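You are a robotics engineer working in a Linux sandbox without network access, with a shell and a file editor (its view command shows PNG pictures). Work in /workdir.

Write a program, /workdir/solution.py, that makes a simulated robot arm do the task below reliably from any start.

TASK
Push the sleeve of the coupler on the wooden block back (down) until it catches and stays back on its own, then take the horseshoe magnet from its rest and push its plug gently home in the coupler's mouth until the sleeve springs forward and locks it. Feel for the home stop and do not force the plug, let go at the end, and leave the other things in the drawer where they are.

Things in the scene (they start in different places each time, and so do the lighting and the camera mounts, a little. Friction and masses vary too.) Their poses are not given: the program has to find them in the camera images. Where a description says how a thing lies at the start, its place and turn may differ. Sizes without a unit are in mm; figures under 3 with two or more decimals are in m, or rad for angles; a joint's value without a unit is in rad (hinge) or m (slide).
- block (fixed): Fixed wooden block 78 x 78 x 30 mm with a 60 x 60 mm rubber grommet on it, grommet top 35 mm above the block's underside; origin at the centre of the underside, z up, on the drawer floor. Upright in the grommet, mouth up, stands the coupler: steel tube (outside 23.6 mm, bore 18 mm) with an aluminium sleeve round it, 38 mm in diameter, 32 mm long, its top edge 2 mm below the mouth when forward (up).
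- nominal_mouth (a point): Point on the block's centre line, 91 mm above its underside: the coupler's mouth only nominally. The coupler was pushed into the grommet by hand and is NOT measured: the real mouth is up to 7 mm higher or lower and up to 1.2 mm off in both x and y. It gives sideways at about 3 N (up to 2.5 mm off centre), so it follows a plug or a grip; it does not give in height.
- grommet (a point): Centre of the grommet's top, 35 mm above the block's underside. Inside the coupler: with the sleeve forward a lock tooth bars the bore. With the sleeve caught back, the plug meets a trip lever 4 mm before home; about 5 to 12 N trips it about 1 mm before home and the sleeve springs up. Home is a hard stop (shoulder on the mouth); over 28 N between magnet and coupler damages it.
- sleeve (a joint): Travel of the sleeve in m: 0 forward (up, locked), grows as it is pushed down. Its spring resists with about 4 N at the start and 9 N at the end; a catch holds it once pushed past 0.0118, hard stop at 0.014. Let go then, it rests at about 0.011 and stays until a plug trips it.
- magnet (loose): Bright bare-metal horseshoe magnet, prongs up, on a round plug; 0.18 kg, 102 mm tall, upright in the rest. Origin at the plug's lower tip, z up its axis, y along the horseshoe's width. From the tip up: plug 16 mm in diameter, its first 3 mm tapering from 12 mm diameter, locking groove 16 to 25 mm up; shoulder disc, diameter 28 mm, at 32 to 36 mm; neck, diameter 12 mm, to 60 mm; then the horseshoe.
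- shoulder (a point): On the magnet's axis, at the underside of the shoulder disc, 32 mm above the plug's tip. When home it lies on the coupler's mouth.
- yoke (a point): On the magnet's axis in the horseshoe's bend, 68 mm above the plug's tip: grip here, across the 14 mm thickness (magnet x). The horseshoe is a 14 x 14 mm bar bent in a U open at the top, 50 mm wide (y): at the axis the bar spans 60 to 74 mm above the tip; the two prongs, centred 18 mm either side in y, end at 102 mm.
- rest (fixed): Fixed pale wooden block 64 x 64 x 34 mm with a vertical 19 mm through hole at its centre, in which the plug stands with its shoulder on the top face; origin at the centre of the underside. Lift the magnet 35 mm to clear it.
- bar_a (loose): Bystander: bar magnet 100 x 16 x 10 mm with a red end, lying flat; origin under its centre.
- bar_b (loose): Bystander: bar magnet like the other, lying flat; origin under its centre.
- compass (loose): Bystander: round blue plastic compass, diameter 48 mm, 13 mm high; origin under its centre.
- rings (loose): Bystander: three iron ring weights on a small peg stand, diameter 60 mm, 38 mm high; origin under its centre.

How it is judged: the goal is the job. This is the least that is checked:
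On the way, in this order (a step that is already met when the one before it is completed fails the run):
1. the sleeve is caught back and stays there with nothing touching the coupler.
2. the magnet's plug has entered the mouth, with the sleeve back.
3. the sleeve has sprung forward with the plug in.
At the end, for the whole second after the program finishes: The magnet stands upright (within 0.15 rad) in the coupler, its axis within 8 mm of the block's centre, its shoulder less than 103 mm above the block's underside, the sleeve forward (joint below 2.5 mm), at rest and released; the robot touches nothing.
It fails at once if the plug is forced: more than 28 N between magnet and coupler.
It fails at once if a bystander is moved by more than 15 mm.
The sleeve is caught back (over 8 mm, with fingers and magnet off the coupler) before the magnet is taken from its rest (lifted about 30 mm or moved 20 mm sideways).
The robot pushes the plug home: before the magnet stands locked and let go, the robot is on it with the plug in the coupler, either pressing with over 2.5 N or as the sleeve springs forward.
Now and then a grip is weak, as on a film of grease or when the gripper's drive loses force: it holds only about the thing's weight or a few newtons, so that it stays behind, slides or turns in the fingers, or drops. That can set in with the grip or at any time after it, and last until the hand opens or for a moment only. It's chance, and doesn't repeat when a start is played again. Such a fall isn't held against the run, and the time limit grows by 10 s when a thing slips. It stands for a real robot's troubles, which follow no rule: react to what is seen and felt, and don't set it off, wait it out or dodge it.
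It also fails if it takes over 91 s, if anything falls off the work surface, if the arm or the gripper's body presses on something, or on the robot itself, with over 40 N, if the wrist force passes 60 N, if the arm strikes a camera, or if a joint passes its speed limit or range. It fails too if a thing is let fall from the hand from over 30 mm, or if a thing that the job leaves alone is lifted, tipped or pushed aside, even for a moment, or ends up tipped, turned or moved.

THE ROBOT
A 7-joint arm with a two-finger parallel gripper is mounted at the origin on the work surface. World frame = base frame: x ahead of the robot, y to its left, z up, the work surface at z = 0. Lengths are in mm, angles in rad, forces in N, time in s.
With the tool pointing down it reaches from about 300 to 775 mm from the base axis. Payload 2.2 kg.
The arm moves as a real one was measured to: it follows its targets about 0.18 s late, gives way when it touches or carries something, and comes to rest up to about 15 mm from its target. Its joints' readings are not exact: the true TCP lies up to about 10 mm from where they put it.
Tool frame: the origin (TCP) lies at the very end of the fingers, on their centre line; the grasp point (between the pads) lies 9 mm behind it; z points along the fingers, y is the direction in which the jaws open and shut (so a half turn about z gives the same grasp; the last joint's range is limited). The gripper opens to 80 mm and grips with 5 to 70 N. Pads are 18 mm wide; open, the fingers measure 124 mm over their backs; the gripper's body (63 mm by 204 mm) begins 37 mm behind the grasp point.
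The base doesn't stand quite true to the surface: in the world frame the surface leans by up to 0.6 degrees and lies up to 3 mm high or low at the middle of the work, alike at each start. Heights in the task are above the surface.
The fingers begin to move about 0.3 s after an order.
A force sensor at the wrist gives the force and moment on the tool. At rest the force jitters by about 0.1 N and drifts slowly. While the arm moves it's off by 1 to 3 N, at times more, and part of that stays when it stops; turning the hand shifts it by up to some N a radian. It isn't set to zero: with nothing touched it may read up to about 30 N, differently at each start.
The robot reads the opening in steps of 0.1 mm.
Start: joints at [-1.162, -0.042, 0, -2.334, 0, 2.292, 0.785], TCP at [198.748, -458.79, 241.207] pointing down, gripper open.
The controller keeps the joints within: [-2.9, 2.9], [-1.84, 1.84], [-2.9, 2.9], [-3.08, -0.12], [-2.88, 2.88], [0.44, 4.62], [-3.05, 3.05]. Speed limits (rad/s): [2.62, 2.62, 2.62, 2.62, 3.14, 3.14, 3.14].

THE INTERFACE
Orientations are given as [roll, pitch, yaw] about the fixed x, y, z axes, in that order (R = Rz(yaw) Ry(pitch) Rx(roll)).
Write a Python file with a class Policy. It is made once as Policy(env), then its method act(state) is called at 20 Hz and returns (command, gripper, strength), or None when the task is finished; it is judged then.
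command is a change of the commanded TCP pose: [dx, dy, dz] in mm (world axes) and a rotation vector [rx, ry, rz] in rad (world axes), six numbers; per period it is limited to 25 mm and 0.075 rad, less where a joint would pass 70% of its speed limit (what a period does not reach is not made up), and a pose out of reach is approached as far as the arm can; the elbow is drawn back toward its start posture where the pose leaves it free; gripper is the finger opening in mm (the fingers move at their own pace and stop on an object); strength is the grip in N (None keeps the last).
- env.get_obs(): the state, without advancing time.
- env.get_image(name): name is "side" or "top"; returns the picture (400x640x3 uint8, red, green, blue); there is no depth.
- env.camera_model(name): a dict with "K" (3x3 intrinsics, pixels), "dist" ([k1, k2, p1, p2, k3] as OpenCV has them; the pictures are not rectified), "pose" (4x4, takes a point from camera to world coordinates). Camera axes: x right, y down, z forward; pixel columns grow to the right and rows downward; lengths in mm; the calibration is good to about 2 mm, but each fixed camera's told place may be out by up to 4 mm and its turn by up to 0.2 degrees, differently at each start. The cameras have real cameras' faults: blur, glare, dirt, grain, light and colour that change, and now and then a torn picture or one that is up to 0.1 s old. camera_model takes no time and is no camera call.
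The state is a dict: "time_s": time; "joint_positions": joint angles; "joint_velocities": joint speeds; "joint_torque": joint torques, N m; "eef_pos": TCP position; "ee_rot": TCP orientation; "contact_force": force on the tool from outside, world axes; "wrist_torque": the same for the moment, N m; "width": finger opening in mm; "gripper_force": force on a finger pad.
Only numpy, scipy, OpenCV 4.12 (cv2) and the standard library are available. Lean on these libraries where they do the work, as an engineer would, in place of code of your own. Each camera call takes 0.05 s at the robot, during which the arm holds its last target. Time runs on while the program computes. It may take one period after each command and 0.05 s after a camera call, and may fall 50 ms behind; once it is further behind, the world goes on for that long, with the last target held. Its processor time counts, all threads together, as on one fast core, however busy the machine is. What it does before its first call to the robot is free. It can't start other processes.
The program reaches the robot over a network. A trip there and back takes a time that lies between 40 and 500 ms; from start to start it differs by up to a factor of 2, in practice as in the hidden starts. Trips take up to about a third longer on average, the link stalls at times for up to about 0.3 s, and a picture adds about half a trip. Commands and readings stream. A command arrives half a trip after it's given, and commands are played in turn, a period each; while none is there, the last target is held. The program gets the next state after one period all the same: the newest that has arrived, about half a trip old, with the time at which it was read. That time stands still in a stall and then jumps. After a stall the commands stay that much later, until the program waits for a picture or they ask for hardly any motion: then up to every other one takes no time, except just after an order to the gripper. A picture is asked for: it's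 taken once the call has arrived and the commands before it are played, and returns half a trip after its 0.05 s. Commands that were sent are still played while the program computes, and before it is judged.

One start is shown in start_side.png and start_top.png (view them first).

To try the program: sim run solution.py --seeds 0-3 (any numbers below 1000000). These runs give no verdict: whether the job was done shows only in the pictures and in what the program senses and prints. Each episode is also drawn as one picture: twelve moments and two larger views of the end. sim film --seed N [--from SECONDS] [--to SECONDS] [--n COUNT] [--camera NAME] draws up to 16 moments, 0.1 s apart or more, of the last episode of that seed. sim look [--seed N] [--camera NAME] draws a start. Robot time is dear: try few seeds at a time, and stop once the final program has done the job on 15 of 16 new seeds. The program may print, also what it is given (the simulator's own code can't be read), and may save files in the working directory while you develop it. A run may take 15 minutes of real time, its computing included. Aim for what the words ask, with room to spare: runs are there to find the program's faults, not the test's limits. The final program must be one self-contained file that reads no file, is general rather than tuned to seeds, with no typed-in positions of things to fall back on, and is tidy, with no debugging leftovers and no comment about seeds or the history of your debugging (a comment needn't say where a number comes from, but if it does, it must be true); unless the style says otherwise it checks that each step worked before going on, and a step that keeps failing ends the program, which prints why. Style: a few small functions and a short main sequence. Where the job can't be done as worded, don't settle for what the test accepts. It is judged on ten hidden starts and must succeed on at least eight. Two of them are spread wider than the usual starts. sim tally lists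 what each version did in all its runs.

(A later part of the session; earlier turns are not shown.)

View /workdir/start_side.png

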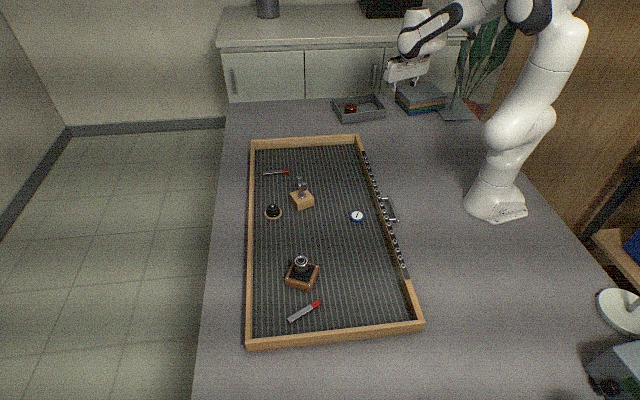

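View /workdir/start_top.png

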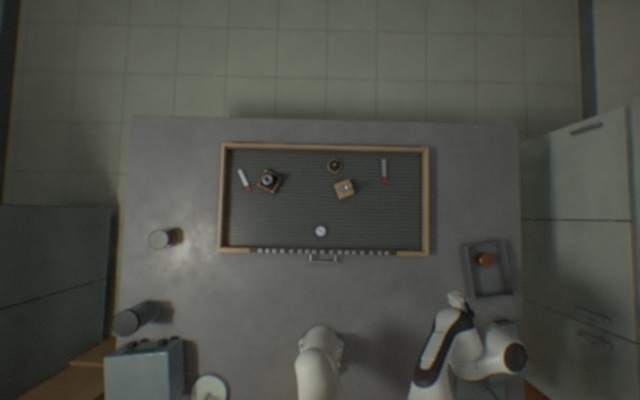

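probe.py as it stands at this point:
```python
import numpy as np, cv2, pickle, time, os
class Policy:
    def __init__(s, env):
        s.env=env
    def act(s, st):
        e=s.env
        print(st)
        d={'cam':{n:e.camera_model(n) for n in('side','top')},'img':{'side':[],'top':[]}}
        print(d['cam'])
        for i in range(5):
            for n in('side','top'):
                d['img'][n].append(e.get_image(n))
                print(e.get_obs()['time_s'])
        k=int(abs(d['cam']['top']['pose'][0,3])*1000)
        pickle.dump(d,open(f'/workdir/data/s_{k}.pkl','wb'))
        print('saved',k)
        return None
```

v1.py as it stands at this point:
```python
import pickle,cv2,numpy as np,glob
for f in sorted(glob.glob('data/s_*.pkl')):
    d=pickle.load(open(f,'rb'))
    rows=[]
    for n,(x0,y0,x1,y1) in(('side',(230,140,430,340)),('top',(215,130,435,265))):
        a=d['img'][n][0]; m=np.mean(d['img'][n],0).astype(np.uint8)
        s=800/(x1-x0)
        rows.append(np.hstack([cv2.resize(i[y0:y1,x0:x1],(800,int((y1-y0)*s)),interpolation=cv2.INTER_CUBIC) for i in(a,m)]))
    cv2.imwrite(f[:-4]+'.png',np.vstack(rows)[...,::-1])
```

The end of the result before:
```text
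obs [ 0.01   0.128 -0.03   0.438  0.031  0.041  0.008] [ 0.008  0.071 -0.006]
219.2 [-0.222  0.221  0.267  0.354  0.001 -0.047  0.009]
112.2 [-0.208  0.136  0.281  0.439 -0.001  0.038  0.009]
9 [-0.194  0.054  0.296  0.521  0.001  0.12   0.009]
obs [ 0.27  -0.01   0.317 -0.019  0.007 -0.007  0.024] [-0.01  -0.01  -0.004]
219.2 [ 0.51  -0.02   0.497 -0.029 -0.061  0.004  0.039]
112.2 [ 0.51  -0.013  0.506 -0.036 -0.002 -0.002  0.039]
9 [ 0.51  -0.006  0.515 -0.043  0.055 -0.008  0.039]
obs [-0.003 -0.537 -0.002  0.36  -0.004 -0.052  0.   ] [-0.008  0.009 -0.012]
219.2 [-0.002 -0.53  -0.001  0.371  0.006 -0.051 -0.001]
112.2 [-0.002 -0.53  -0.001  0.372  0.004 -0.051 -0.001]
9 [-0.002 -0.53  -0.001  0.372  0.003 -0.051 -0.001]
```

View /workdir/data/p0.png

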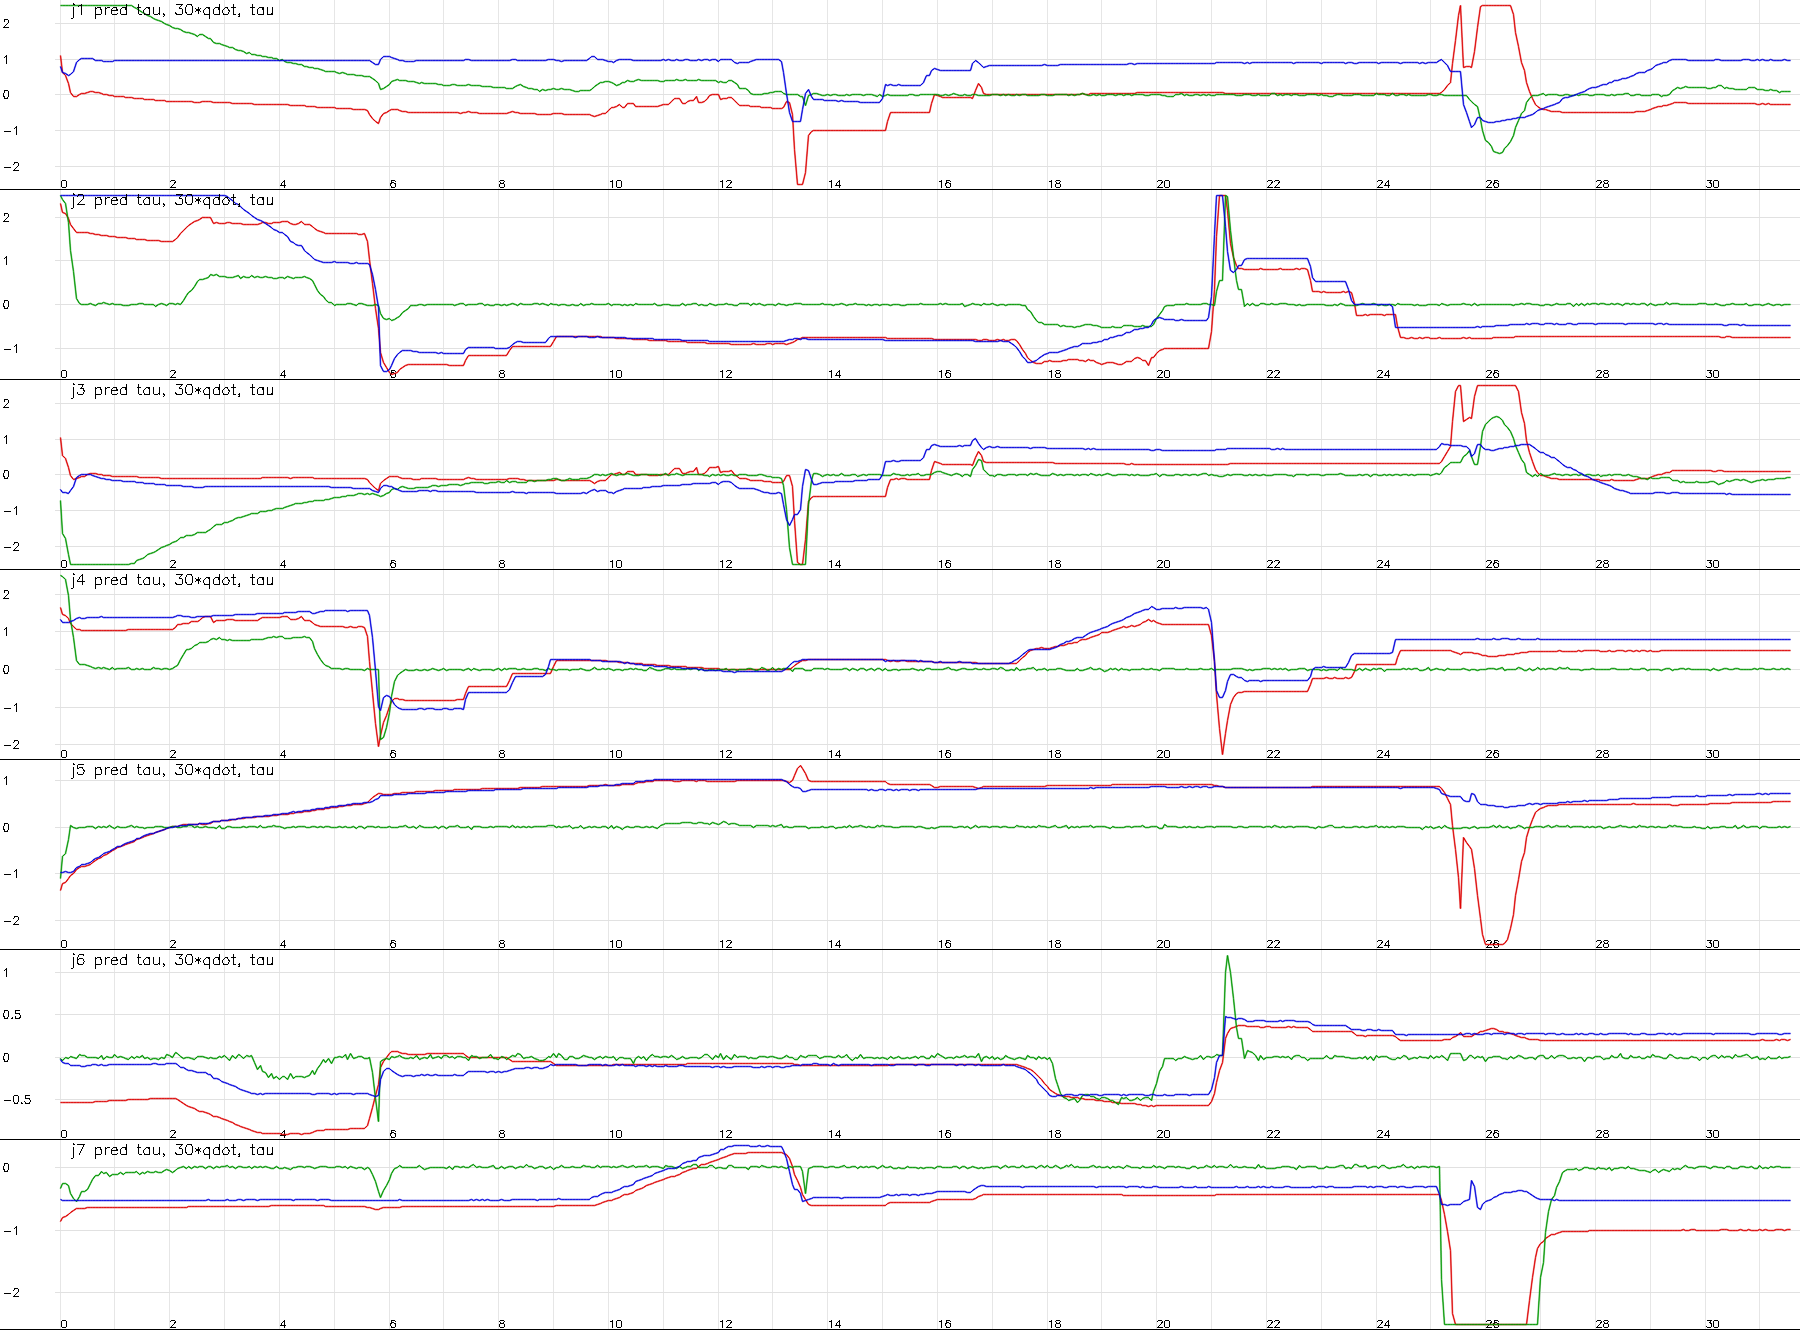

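```bash
cd /workdir; sed -i '/print(st)/d;/print(d/d;/get_obs/d;s/range(5)/range(2)/' probe.py; sim run probe.py --seeds 5-16 | grep -E "^seed|saved"; cat > v2.py <<'E'
import pickle,cv2,numpy as np,glob
def proj(cam,P):
    T=np.linalg.inv(cam['pose']); c=P.reshape(-1,3)@T[:3,:3].T+T[:3,3]
    return cv2.projectPoints(c,np.zeros(3),np.zeros(3),cam['K'],cam['dist'])[0].reshape(P.shape[:-1]+(2,))
X,Y=np.meshgrid(np.arange(800,250,-2.),np.arange(480,-480,-2.),indexing='ij')
out=[]
for f in sorted(glob.glob('data/s_*.pkl')):
    d=pickle.load(open(f,'rb'))
    r=[cv2.remap(d['img'][n][0],proj(d['cam'][n],np.dstack([X,Y,X*0+40])).astype(np.float32),None,cv2.INTER_CUBIC) for n in('side','top')]
    r=np.hstack(r); cv2.putText(r,f[7:-4],(5,15),0,.5,(255,255,0)); out.append(r)
out+=[out[0]*0]*(18-len(out))
for k in range(2):
    o=out[k*10:k*10+10]
    cv2.imwrite(f'data/m{k}.png',np.vstack([np.hstack(o[i:i+2]) for i in range(0,len(o),2)])[...,::-1])
E
python3 v2.py
```

View /workdir/data/m0.png

View /workdir/data/m1.png

```text
seed 5: ran (4.41 s)
    saved 506311
seed 6: ran (3.96 s)
    saved 534066
seed 7: ran (3.17 s)
    saved 495208
seed 8: ran (3.79 s)
    saved 525883
seed 9: ran (3.38 s, 0.11 s of it while the program computed)
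    saved 504479
seed 10: ran (3.43 s, 0.06 s of it while the program computed)
    saved 532087
seed 11: ran (3.53 s, 0.07 s of it while the program computed)
    saved 503408
seed 12: ran (4.29 s)
    saved 514958
seed 13: ran (4.59 s, 0.07 s of it while the program computed)
    saved 530461
seed 14: ran (3.58 s)
    saved 526856
seed 15: ran (3.85 s)
    saved 501700
seed 16: ran (3.83 s)
    saved 506354
```

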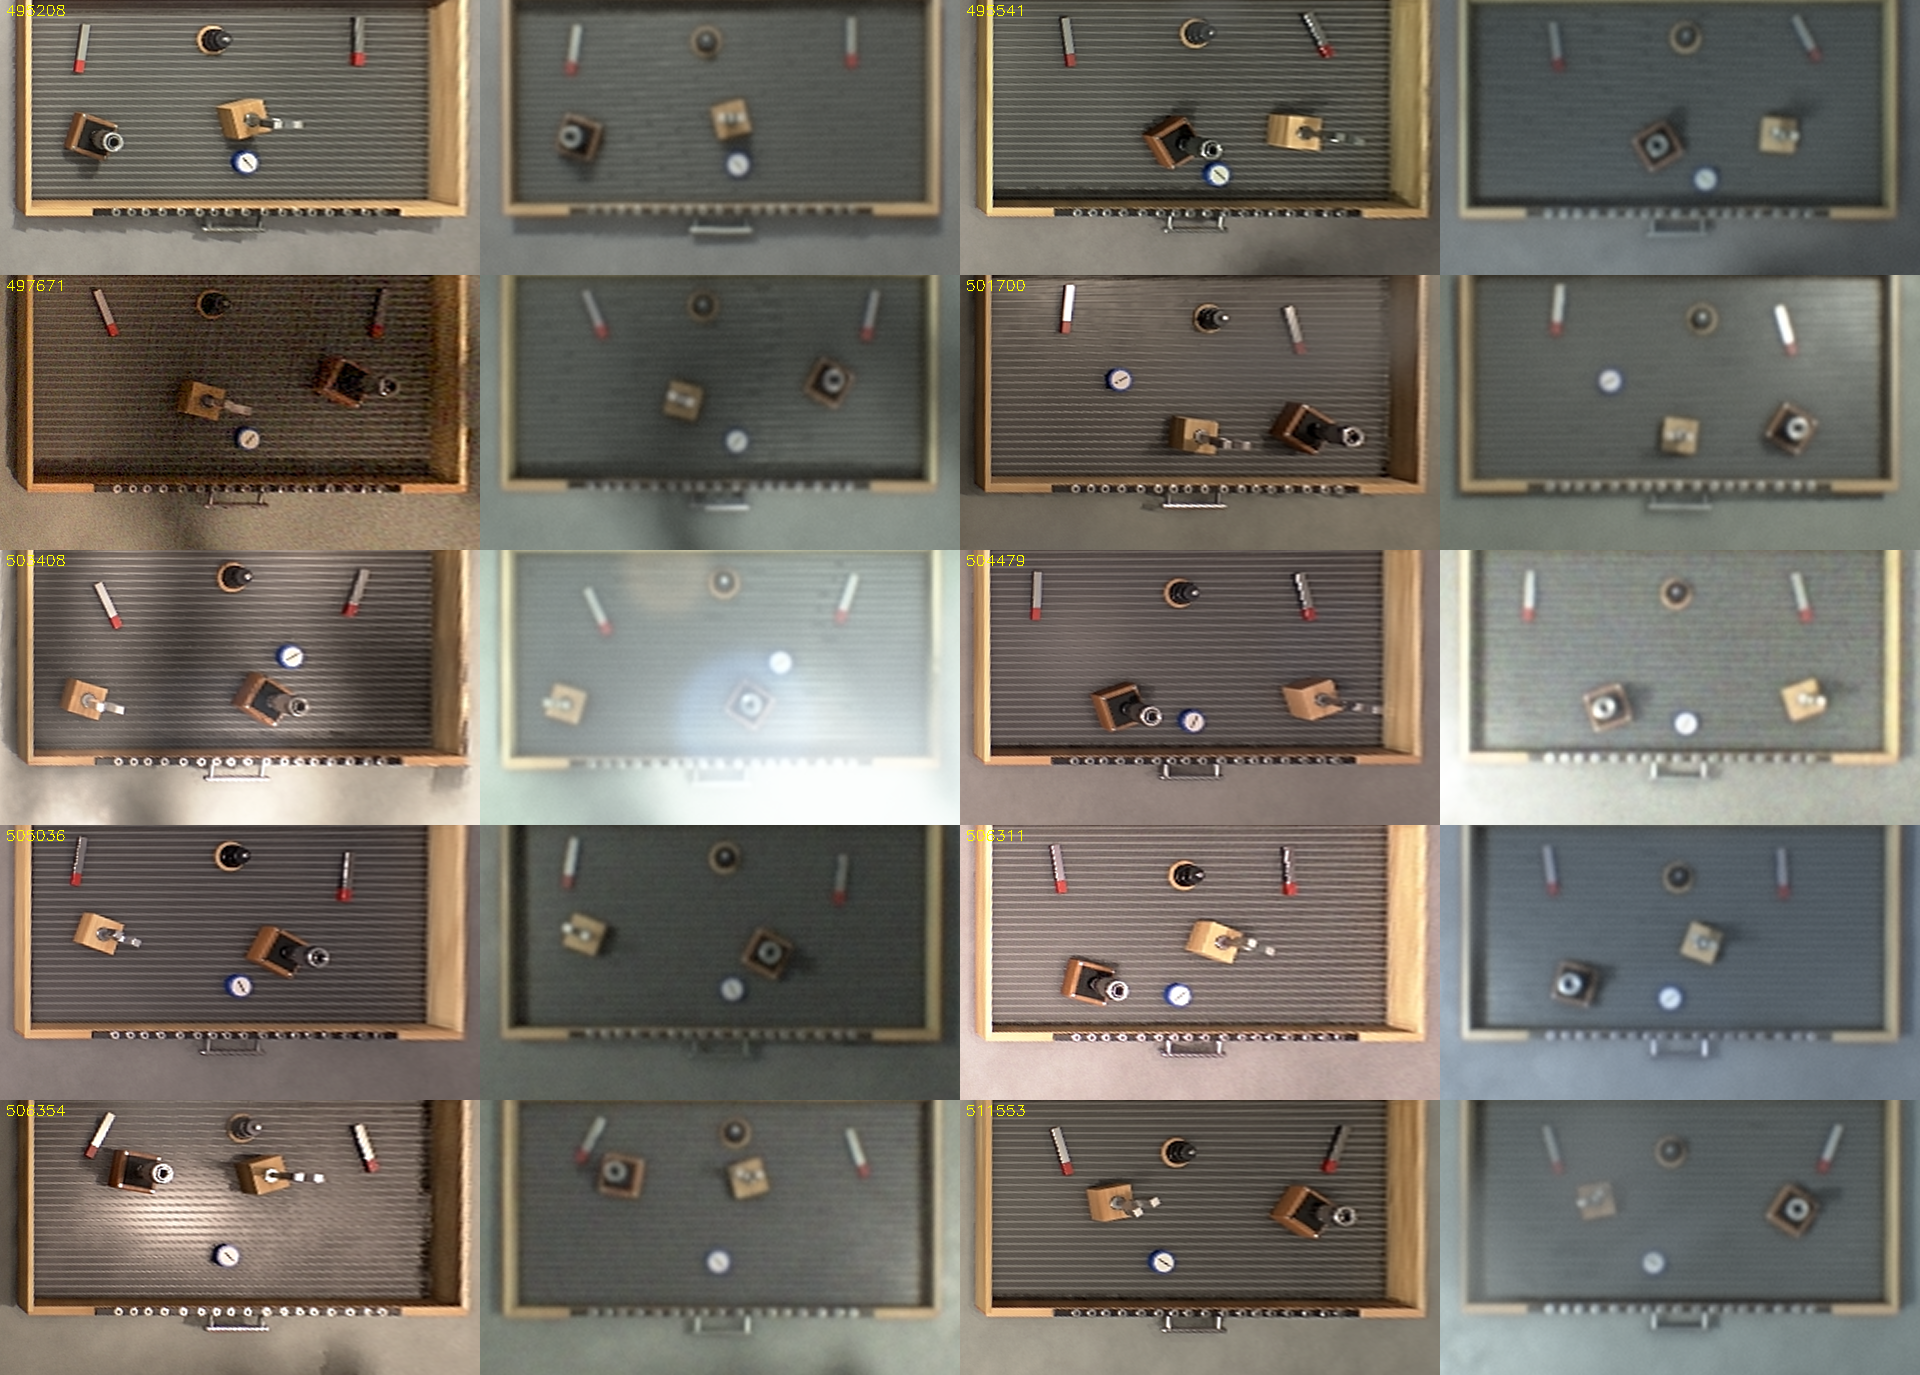

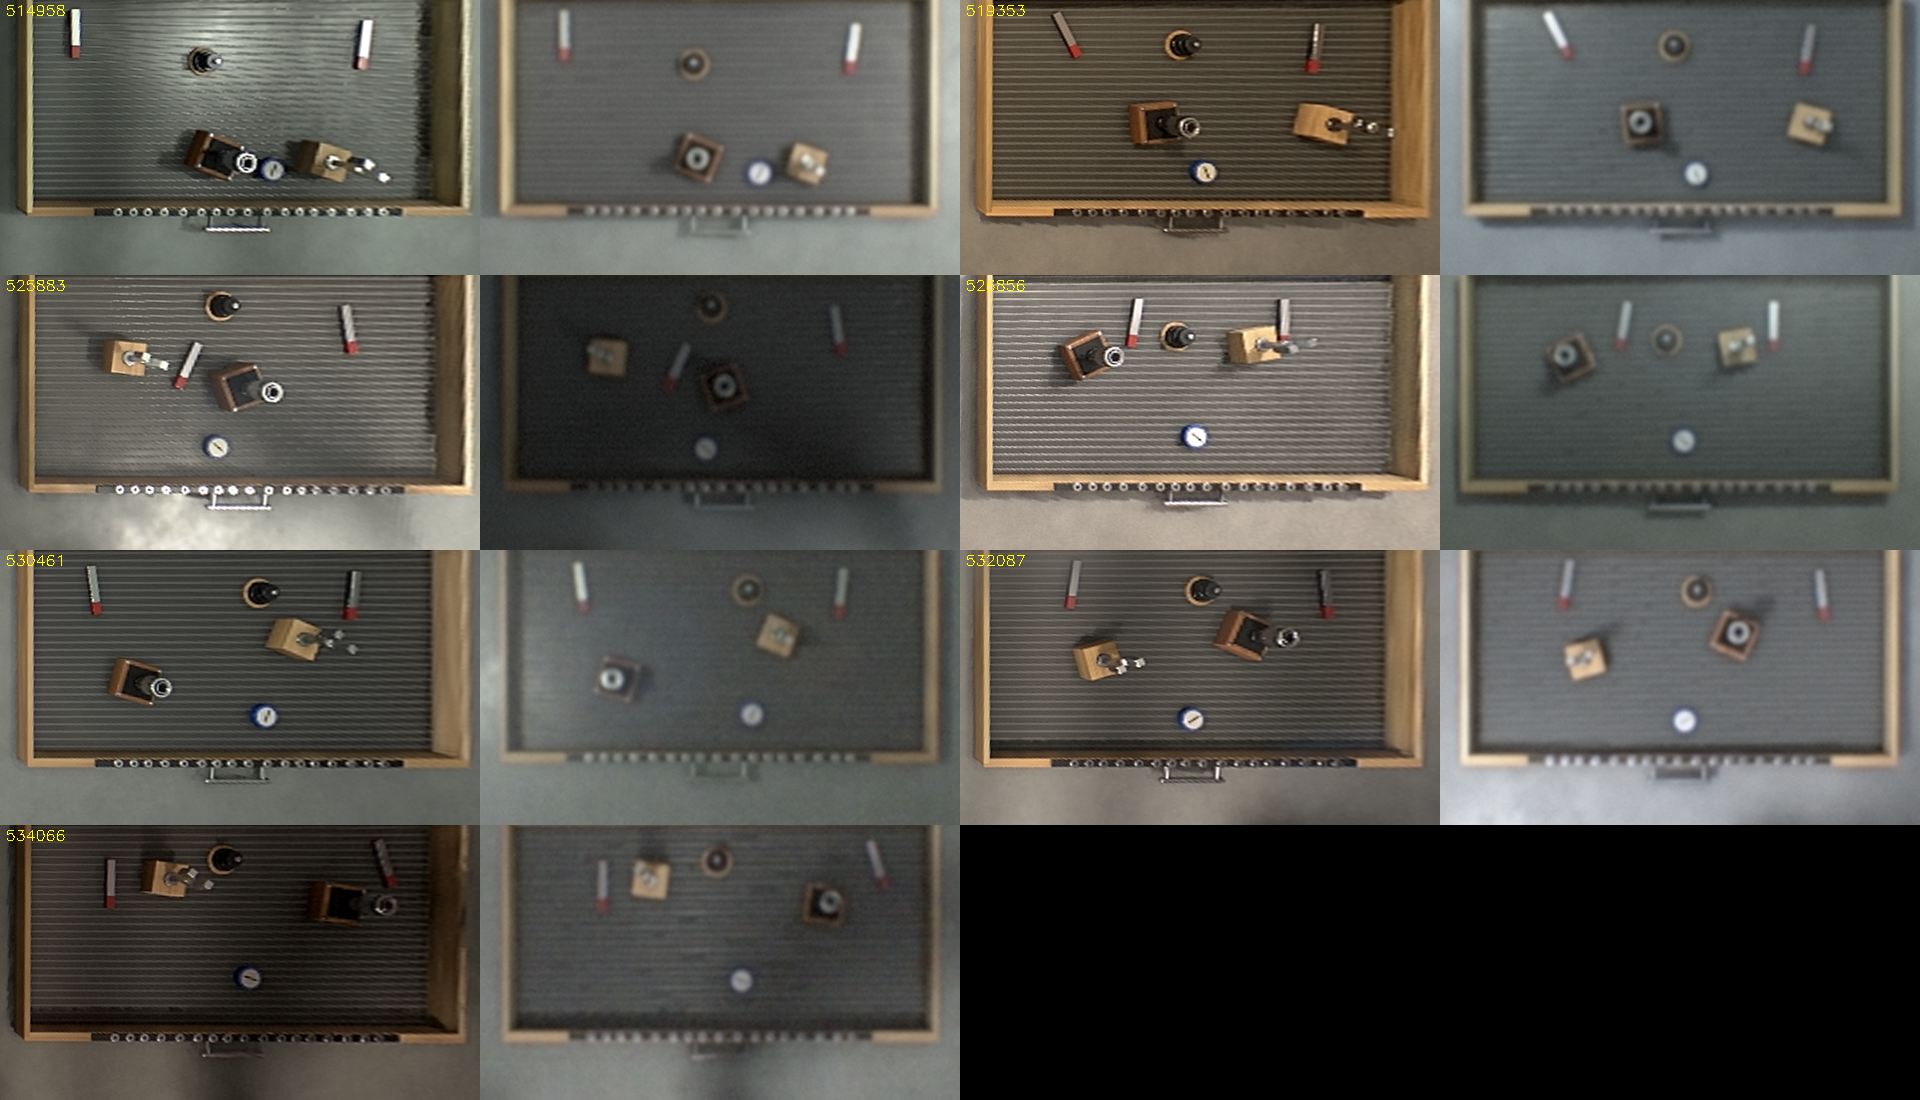

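```bash
cd /workdir; cat > vis.py <<'E'
import cv2
import numpy as np
from scipy.optimize import least_squares

FLOOR = 6.0
# ---------------------------------------------------------------- vision

def project(cam, points):
    """Pixel positions of world points (any array shape ending in 3)."""
    x, y, z = np.moveaxis((points - cam["pose"][:3, 3]) @ cam["pose"][:3, :3], -1, 0)
    x, y = x / z, y / z
    k1, k2, p1, p2, k3 = cam["dist"]
    r2 = x * x + y * y
    radial = 1 + r2 * (k1 + r2 * (k2 + r2 * k3))
    u = x * radial + 2 * p1 * x * y + p2 * (r2 + 2 * x * x)
    v = y * radial + 2 * p2 * x * y + p1 * (r2 + 2 * y * y)
    return np.stack([u, v], -1) * np.diag(cam["K"])[:2] + cam["K"][:2, 2]


def box(dx, dy, z0, z1, y=0.0):
    return np.array([(i * dx / 2, y + j * dy / 2, z) for i in (-1, 1) for j in (-1, 1) for z in (z0, z1)])


def cylinder(diameter, z0, z1):
    turn = np.linspace(0, 2 * np.pi, 16, endpoint=False)
    return np.array([(diameter / 2 * np.cos(a), diameter / 2 * np.sin(a), z) for a in turn for z in (z0, z1)])


def turned(points, yaw):
    return points @ np.array([[np.cos(yaw), np.sin(yaw), 0], [-np.sin(yaw), np.cos(yaw), 0], [0, 0, 1]])


# A model is a list of (patch number, convex solid), painted in order; each patch has one colour.
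BLOCK = [(1, box(78, 78, 0, 30)), (2, box(78, 78, 30, 30)), (3, box(60, 60, 30, 35)),
         (4, cylinder(24, 35, 57)), (4, cylinder(38, 57, 89)), (5, cylinder(38, 89, 89)), (6, cylinder(18, 91, 91))]
REST = [(1, box(64, 64, 0, 34)), (2, box(64, 64, 34, 34)), (3, cylinder(28, 34, 38)), (4, cylinder(12, 38, 62))]
BEND = [(7 * i, r * np.cos(a), 87 - r * np.sin(a)) for i in (-1, 1) for r in (11, 25) for a in (0, 1)]
def horseshoe():
    ang = np.linspace(0, np.pi, 7)
    parts = [(4, np.array([(x, r * np.cos(a), 87 - r * np.sin(a)) for x in (-7, 7) for r in (11, 25) for a in pair]))
             for pair in zip(ang, ang[1:])]
    parts += [(4, box(14, 14, 87, 104, y)) for y in (-18, 18)]
    return parts + [(5, box(14, 14, 104, 104, y)) for y in (-18, 18)]
HORSESHOE = horseshoe()


def place(model, x, y, yaw, z=FLOOR):
    return [(patch, turned(solid, yaw) + (x, y, z)) for patch, solid in model]


def paint(view, solids, corner, size, fine=4):
    """How much of each pixel of a picture window every patch (0: background) covers."""
    canvas = np.zeros((size * fine, size * fine), np.uint8)
    pixels = (project(view["cam"], np.vstack([s for _, s in solids])) - corner + 0.5) * fine - 0.5
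    ends = np.cumsum([len(s) for _, s in solids])
    for (patch, _), outline in zip(solids, np.split(np.int32(pixels * 16), ends[:-1])):
        cv2.fillConvexPoly(canvas, cv2.convexHull(outline), patch, cv2.LINE_8, 4)
    cover = [cv2.resize(np.uint8(canvas == p) * 255, (size, size), interpolation=cv2.INTER_AREA) for p in range(7)]
    return cv2.GaussianBlur(np.dstack(cover).astype(np.float32) / 255, (0, 0), view["blur"])


def features(rgb):
    """Brightness and warmth of colour, both free of slow changes in the light."""
    log = np.log(rgb + 10)
    both = np.dstack([log.mean(2), log[..., 0] - log[..., 2]])
    return both


def detect(views, model, colours):
    step = 4.0
    xs, ys = np.arange(330, 850, step), np.arange(-460, 460, step)
    grid = np.stack(np.meshgrid(xs, ys, [FLOOR + 32], indexing="ij"), -1)[:, :, 0]
    half = 15
    mid = grid[len(xs) // 2, len(ys) // 2]
    near = grid[len(xs) // 2 - half:len(xs) // 2 + half + 1, len(ys) // 2 - half:len(ys) // 2 + half + 1]
    yaws = np.arange(6) * np.pi / 12
    score = np.zeros((len(yaws), len(xs) - 2 * half, len(ys) - 2 * half))
    for view in views:
        flat = cv2.remap(features(cv2.GaussianBlur(view["image"], (0, 0), 0.7)), np.float32(project(view["cam"], grid)), None, cv2.INTER_LINEAR)
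        corner = np.round(project(view["cam"], mid)) - 32
        for k, yaw in enumerate(yaws):
            drawn = paint(view, place(model, *mid[:2], yaw), corner, 64) @ np.float32(colours)
            template = cv2.remap(drawn, np.float32(project(view["cam"], near) - corner), None, cv2.INTER_LINEAR)
            for c, w in enumerate(view["weights"]):
                score[k] += w * cv2.matchTemplate(flat[..., c], template[..., c], cv2.TM_CCOEFF_NORMED)
    k, i, j = np.unravel_index(score.argmax(), score.shape)
    s = score.max(0); s2 = s.copy(); s2[max(i-12,0):i+13, max(j-12,0):j+13] = 0
    return np.array([xs[i + half], ys[j + half], yaws[k]]), s.max(), s2.max()


def misfit(view, solids, centre, size=48):
    """What is left of a picture window once each patch is given its best colour."""
    corner = np.round(project(view["cam"], centre)).astype(int) - size // 2
    cover = paint(view, solids, corner, size).reshape(-1, 7)
    ramp = np.mgrid[:size, :size].reshape(2, -1).T / size - 0.5
    basis = np.c_[cover, ramp * cover[:, :1]]
    window = view["tones"][corner[1]:corner[1] + size, corner[0]:corner[0] + size].reshape(size * size, -1)
    colours = np.linalg.solve(basis.T @ basis + 1e-3 * np.eye(9), basis.T @ window)
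    return (window - basis @ colours).ravel()

def make_view(cam, imgs, name):
    im = np.float32(np.median(imgs, 0))
    v = dict(cam=cam, image=im, blur=dict(side=0.8, top=1.3)[name], weights=dict(side=(.1, .4), top=(.25, .25))[name])
    f = features(cv2.GaussianBlur(im, (0, 0), 0.6))
    v["tones"] = f * np.float32([1, 2.5])
    return v

BLOCK_COL = [(0, 0), (-.3, .9), (.2, .8), (-.7, 0), (-.3, 0), (.6, 0), (-.5, 0)]
REST_COL = [(0, 0), (.3, .8), (.7, .7), (.2, 0), (.2, 0.2), (0, 0), (0, 0)]

def refine(views, build, guess, steps):
    centre = np.r_[guess[:2], FLOOR + 45]
    norm = [np.linalg.norm(misfit(v, build(guess), centre)) for v in views]
    f = lambda u: np.concatenate([misfit(v, build(guess + (u - 10) * steps), centre) / n for v, n in zip(views, norm)])
    def jac(u):
        return np.array([(f(u + d) - f(u - d)) / 2 for d in np.eye(len(u))]).T
    r = least_squares(f, np.full(len(guess), 10.), jac, max_nfev=7, xtol=5e-3)
    return guess + (r.x - 10) * steps
E
cat > v3.py <<'E'
import pickle,glob,time,sys
from vis import *
cv2.setNumThreads(1)
np.set_printoptions(precision=2,suppress=True,linewidth=170)
tiles=[]
for f in sorted(glob.glob('data/s_*.pkl')):
    d=pickle.load(open(f,'rb'))
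    V=[make_view(d['cam'][n],d['img'][n][:2],n) for n in('side','top')]
    t=time.time()
    b,s,s2=detect(V,BLOCK,BLOCK_COL); r,u,u2=detect(V,REST,REST_COL); t1=time.time()
    st=np.array([1,1,.04,1])
    B=refine(V,lambda p:place(BLOCK,*p),np.r_[b,FLOOR],st)
    R=refine(V,lambda p:place(REST,*p),np.r_[r,FLOOR],st); t2=time.time()
    yaws=np.arange(-18,18)*np.pi/36; C=[];M=[]
    for v in V:
        Rv=refine([v],lambda p:place(REST,*p,R[3]),R[:3],st[:3])
        c=np.array([np.sum(misfit(v,place(REST,*Rv,R[3])+place(HORSESHOE,*Rv[:2],a,R[3]),np.r_[R[:2],50])**2) for a in yaws]); C.append(np.log(c/c.min())); M.append(Rv)
    a=yaws[np.sum(C,0).argmin()]
    print(f[7:-4],np.array([s,s2,u,u2]),B,R,M[0][:2]-M[1][:2],np.degrees(yaws[np.argmin(C,1)]),np.max(C,1),np.degrees(a),np.array([t1-t,t2-t1,time.time()-t2]))
    row=[]
    for v,Rv in zip(V,M):
      for S,c in((place(BLOCK,*B)[:6],B),(place(REST,*Rv,R[3])[:2]+place(HORSESHOE,*Rv[:2],a,R[3])[-2:],R)):
        co=np.round(project(v['cam'],np.r_[c[:2],55])).astype(int)-24
        im=v['image'][co[1]:co[1]+48,co[0]:co[0]+48]; im=cv2.resize(np.uint8(np.clip(im*240/np.percentile(im,99.5),0,255)),(240,240),interpolation=cv2.INTER_CUBIC)
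        for _,so in S:
            if _!=4: cv2.polylines(im,[cv2.convexHull(np.int32((project(v['cam'],so)-co+.5)*5))],True,(0,255,0))
        row.append(im)
    tiles.append(np.hstack(row))
tiles+=[tiles[0]*0]*(-len(tiles)%2)
for k in range(0,len(tiles),10):
    o=tiles[k:k+10]
    cv2.imwrite(f'data/m{k//10}.png',np.vstack([np.hstack(o[i:i+2]) for i in range(0,len(o),2)])[...,::-1])
E
OMP_NUM_THREADS=1 OPENBLAS_NUM_THREADS=1 python3 v3.py
```

View /workdir/data/m0.png

View /workdir/data/m1.png

```text
495208 [0.64 0.42 0.83 0.45] [524.53 285.1    1.24   2.14] [560.99 -20.11   0.26   7.18] [-0.43  0.11] [-5.  0.] [0.1  0.13] -5.0 [0.21 0.21 0.11]
495541 [0.65 0.38 0.85 0.47] [511.61  43.62   0.54  12.66] [ 533.38 -199.11   -0.07   11.15] [ 5.44 -2.18] [-10. -10.] [0.05 0.14] -10.0 [0.12 0.19 0.14]
497671 [0.68 0.4  0.81 0.31] [ 586.39 -217.09    1.13   11.21] [549.05  72.24   1.27   9.94] [-0.02  0.11] [-15. -20.] [0.04 0.22] -20.0 [0.11 0.15 0.13]
501700 [0.67 0.46 0.81 0.41] [ 492.5  -221.58    1.02    9.23] [478.75   0.78   1.44   6.27] [-2.67  0.65] [-10.  -5.] [0.09 0.08] -5.0 [0.13 0.19 0.16]
503408 [0.54 0.4  0.82 0.36] [498.79 -59.89   1.02   9.03] [498.25 306.41   1.27   7.6 ] [ 8.31 -3.27] [-10. -10.] [0.66 0.24] -10.0 [0.13 0.14 0.17]
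504479 [0.66 0.41 0.89 0.41] [484.45 145.58   0.33   5.34] [ 499.9  -250.67    0.35   -0.85] [-2.7   2.88] [-75. -10.] [0.04 0.14] -10.0 [0.12 0.22 0.15]
505036 [0.75 0.45 0.85 0.44] [544.43 -97.15   1.08   1.85] [581.83 270.67   1.2   -0.49] [1.88 1.82] [-20. -25.] [0.42 0.14] -20.0 [0.13 0.21 0.16]
506311 [0.62 0.45 0.88 0.36] [483.45 210.83   1.32   6.95] [566.7  -42.41   1.22   6.26] [0.14 0.17] [-20. -25.] [0.15 0.08] -20.0 [0.14 0.19 0.16]
506354 [0.64 0.44 0.79 0.3 ] [654.67 201.04   1.39   8.22] [649.91 -58.46   0.26   6.38] [ 4.84 -1.27] [-5.  0.] [0.23 0.09] -5.0 [0.11 0.17 0.14]
511553 [0.71 0.43 0.87 0.44] [ 578.33 -226.27    1.01    8.54] [596.83 170.87   0.21  10.65] [-2.66  0.12] [30. 25.] [0.35 0.19] 29.999999999999996 [0.11 0.14 0.13]
514958 [0.69 0.42 0.75 0.35] [486.04  44.26   1.2   11.79] [ 477.35 -169.67    1.29   15.3 ] [ 1.82 -0.45] [-40. -40.] [0.09 0.1 ] -40.0 [0.11 0.23 0.13]
519353 [0.74 0.45 0.83 0.41] [553.1   76.28   0.04   6.54] [ 553.08 -263.67    1.24    4.55] [-2.04  1.23] [-20. -20.] [0.04 0.17] -20.0 [0.11 0.2  0.13]
525883 [0.71 0.42 0.84 0.43] [575.73  -7.53   0.33   7.46] [636.45 227.77  -0.09  14.46] [-1.5  -0.18] [-20. -30.] [0.38 0.15] -20.0 [0.11 0.19 0.13]
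526856 [0.6  0.43 0.76 0.39] [636.92 221.28   0.41  12.12] [ 659.62 -112.59    0.14   14.39] [ 1.35 -0.42] [-90.  15.] [0.03 0.12] 14.999999999999998 [0.11 0.21 0.13]
530461 [0.57 0.41 0.86 0.33] [538.03 204.79   1.31  15.11] [ 626.36 -115.73    1.19   15.62] [-7.82  2.47] [-45. -45.] [0.03 0.08] -45.0 [0.11 0.21 0.15]
532087 [0.73 0.43 0.85 0.4 ] [ 629.84 -110.86    1.14    5.61] [580.23 192.93   0.28   5.45] [-3.97  1.64] [20. 20.] [0.27 0.13] 20.0 [0.11 0.18 0.12]
534066 [0.76 0.45 0.83 0.4 ] [ 642.83 -209.36    1.43    8.73] [693.98 141.98   1.43   7.9 ] [ 1.34 -0.15] [-35. -40.] [0.08 0.05] -35.0 [0.15 0.22 0.15]
```

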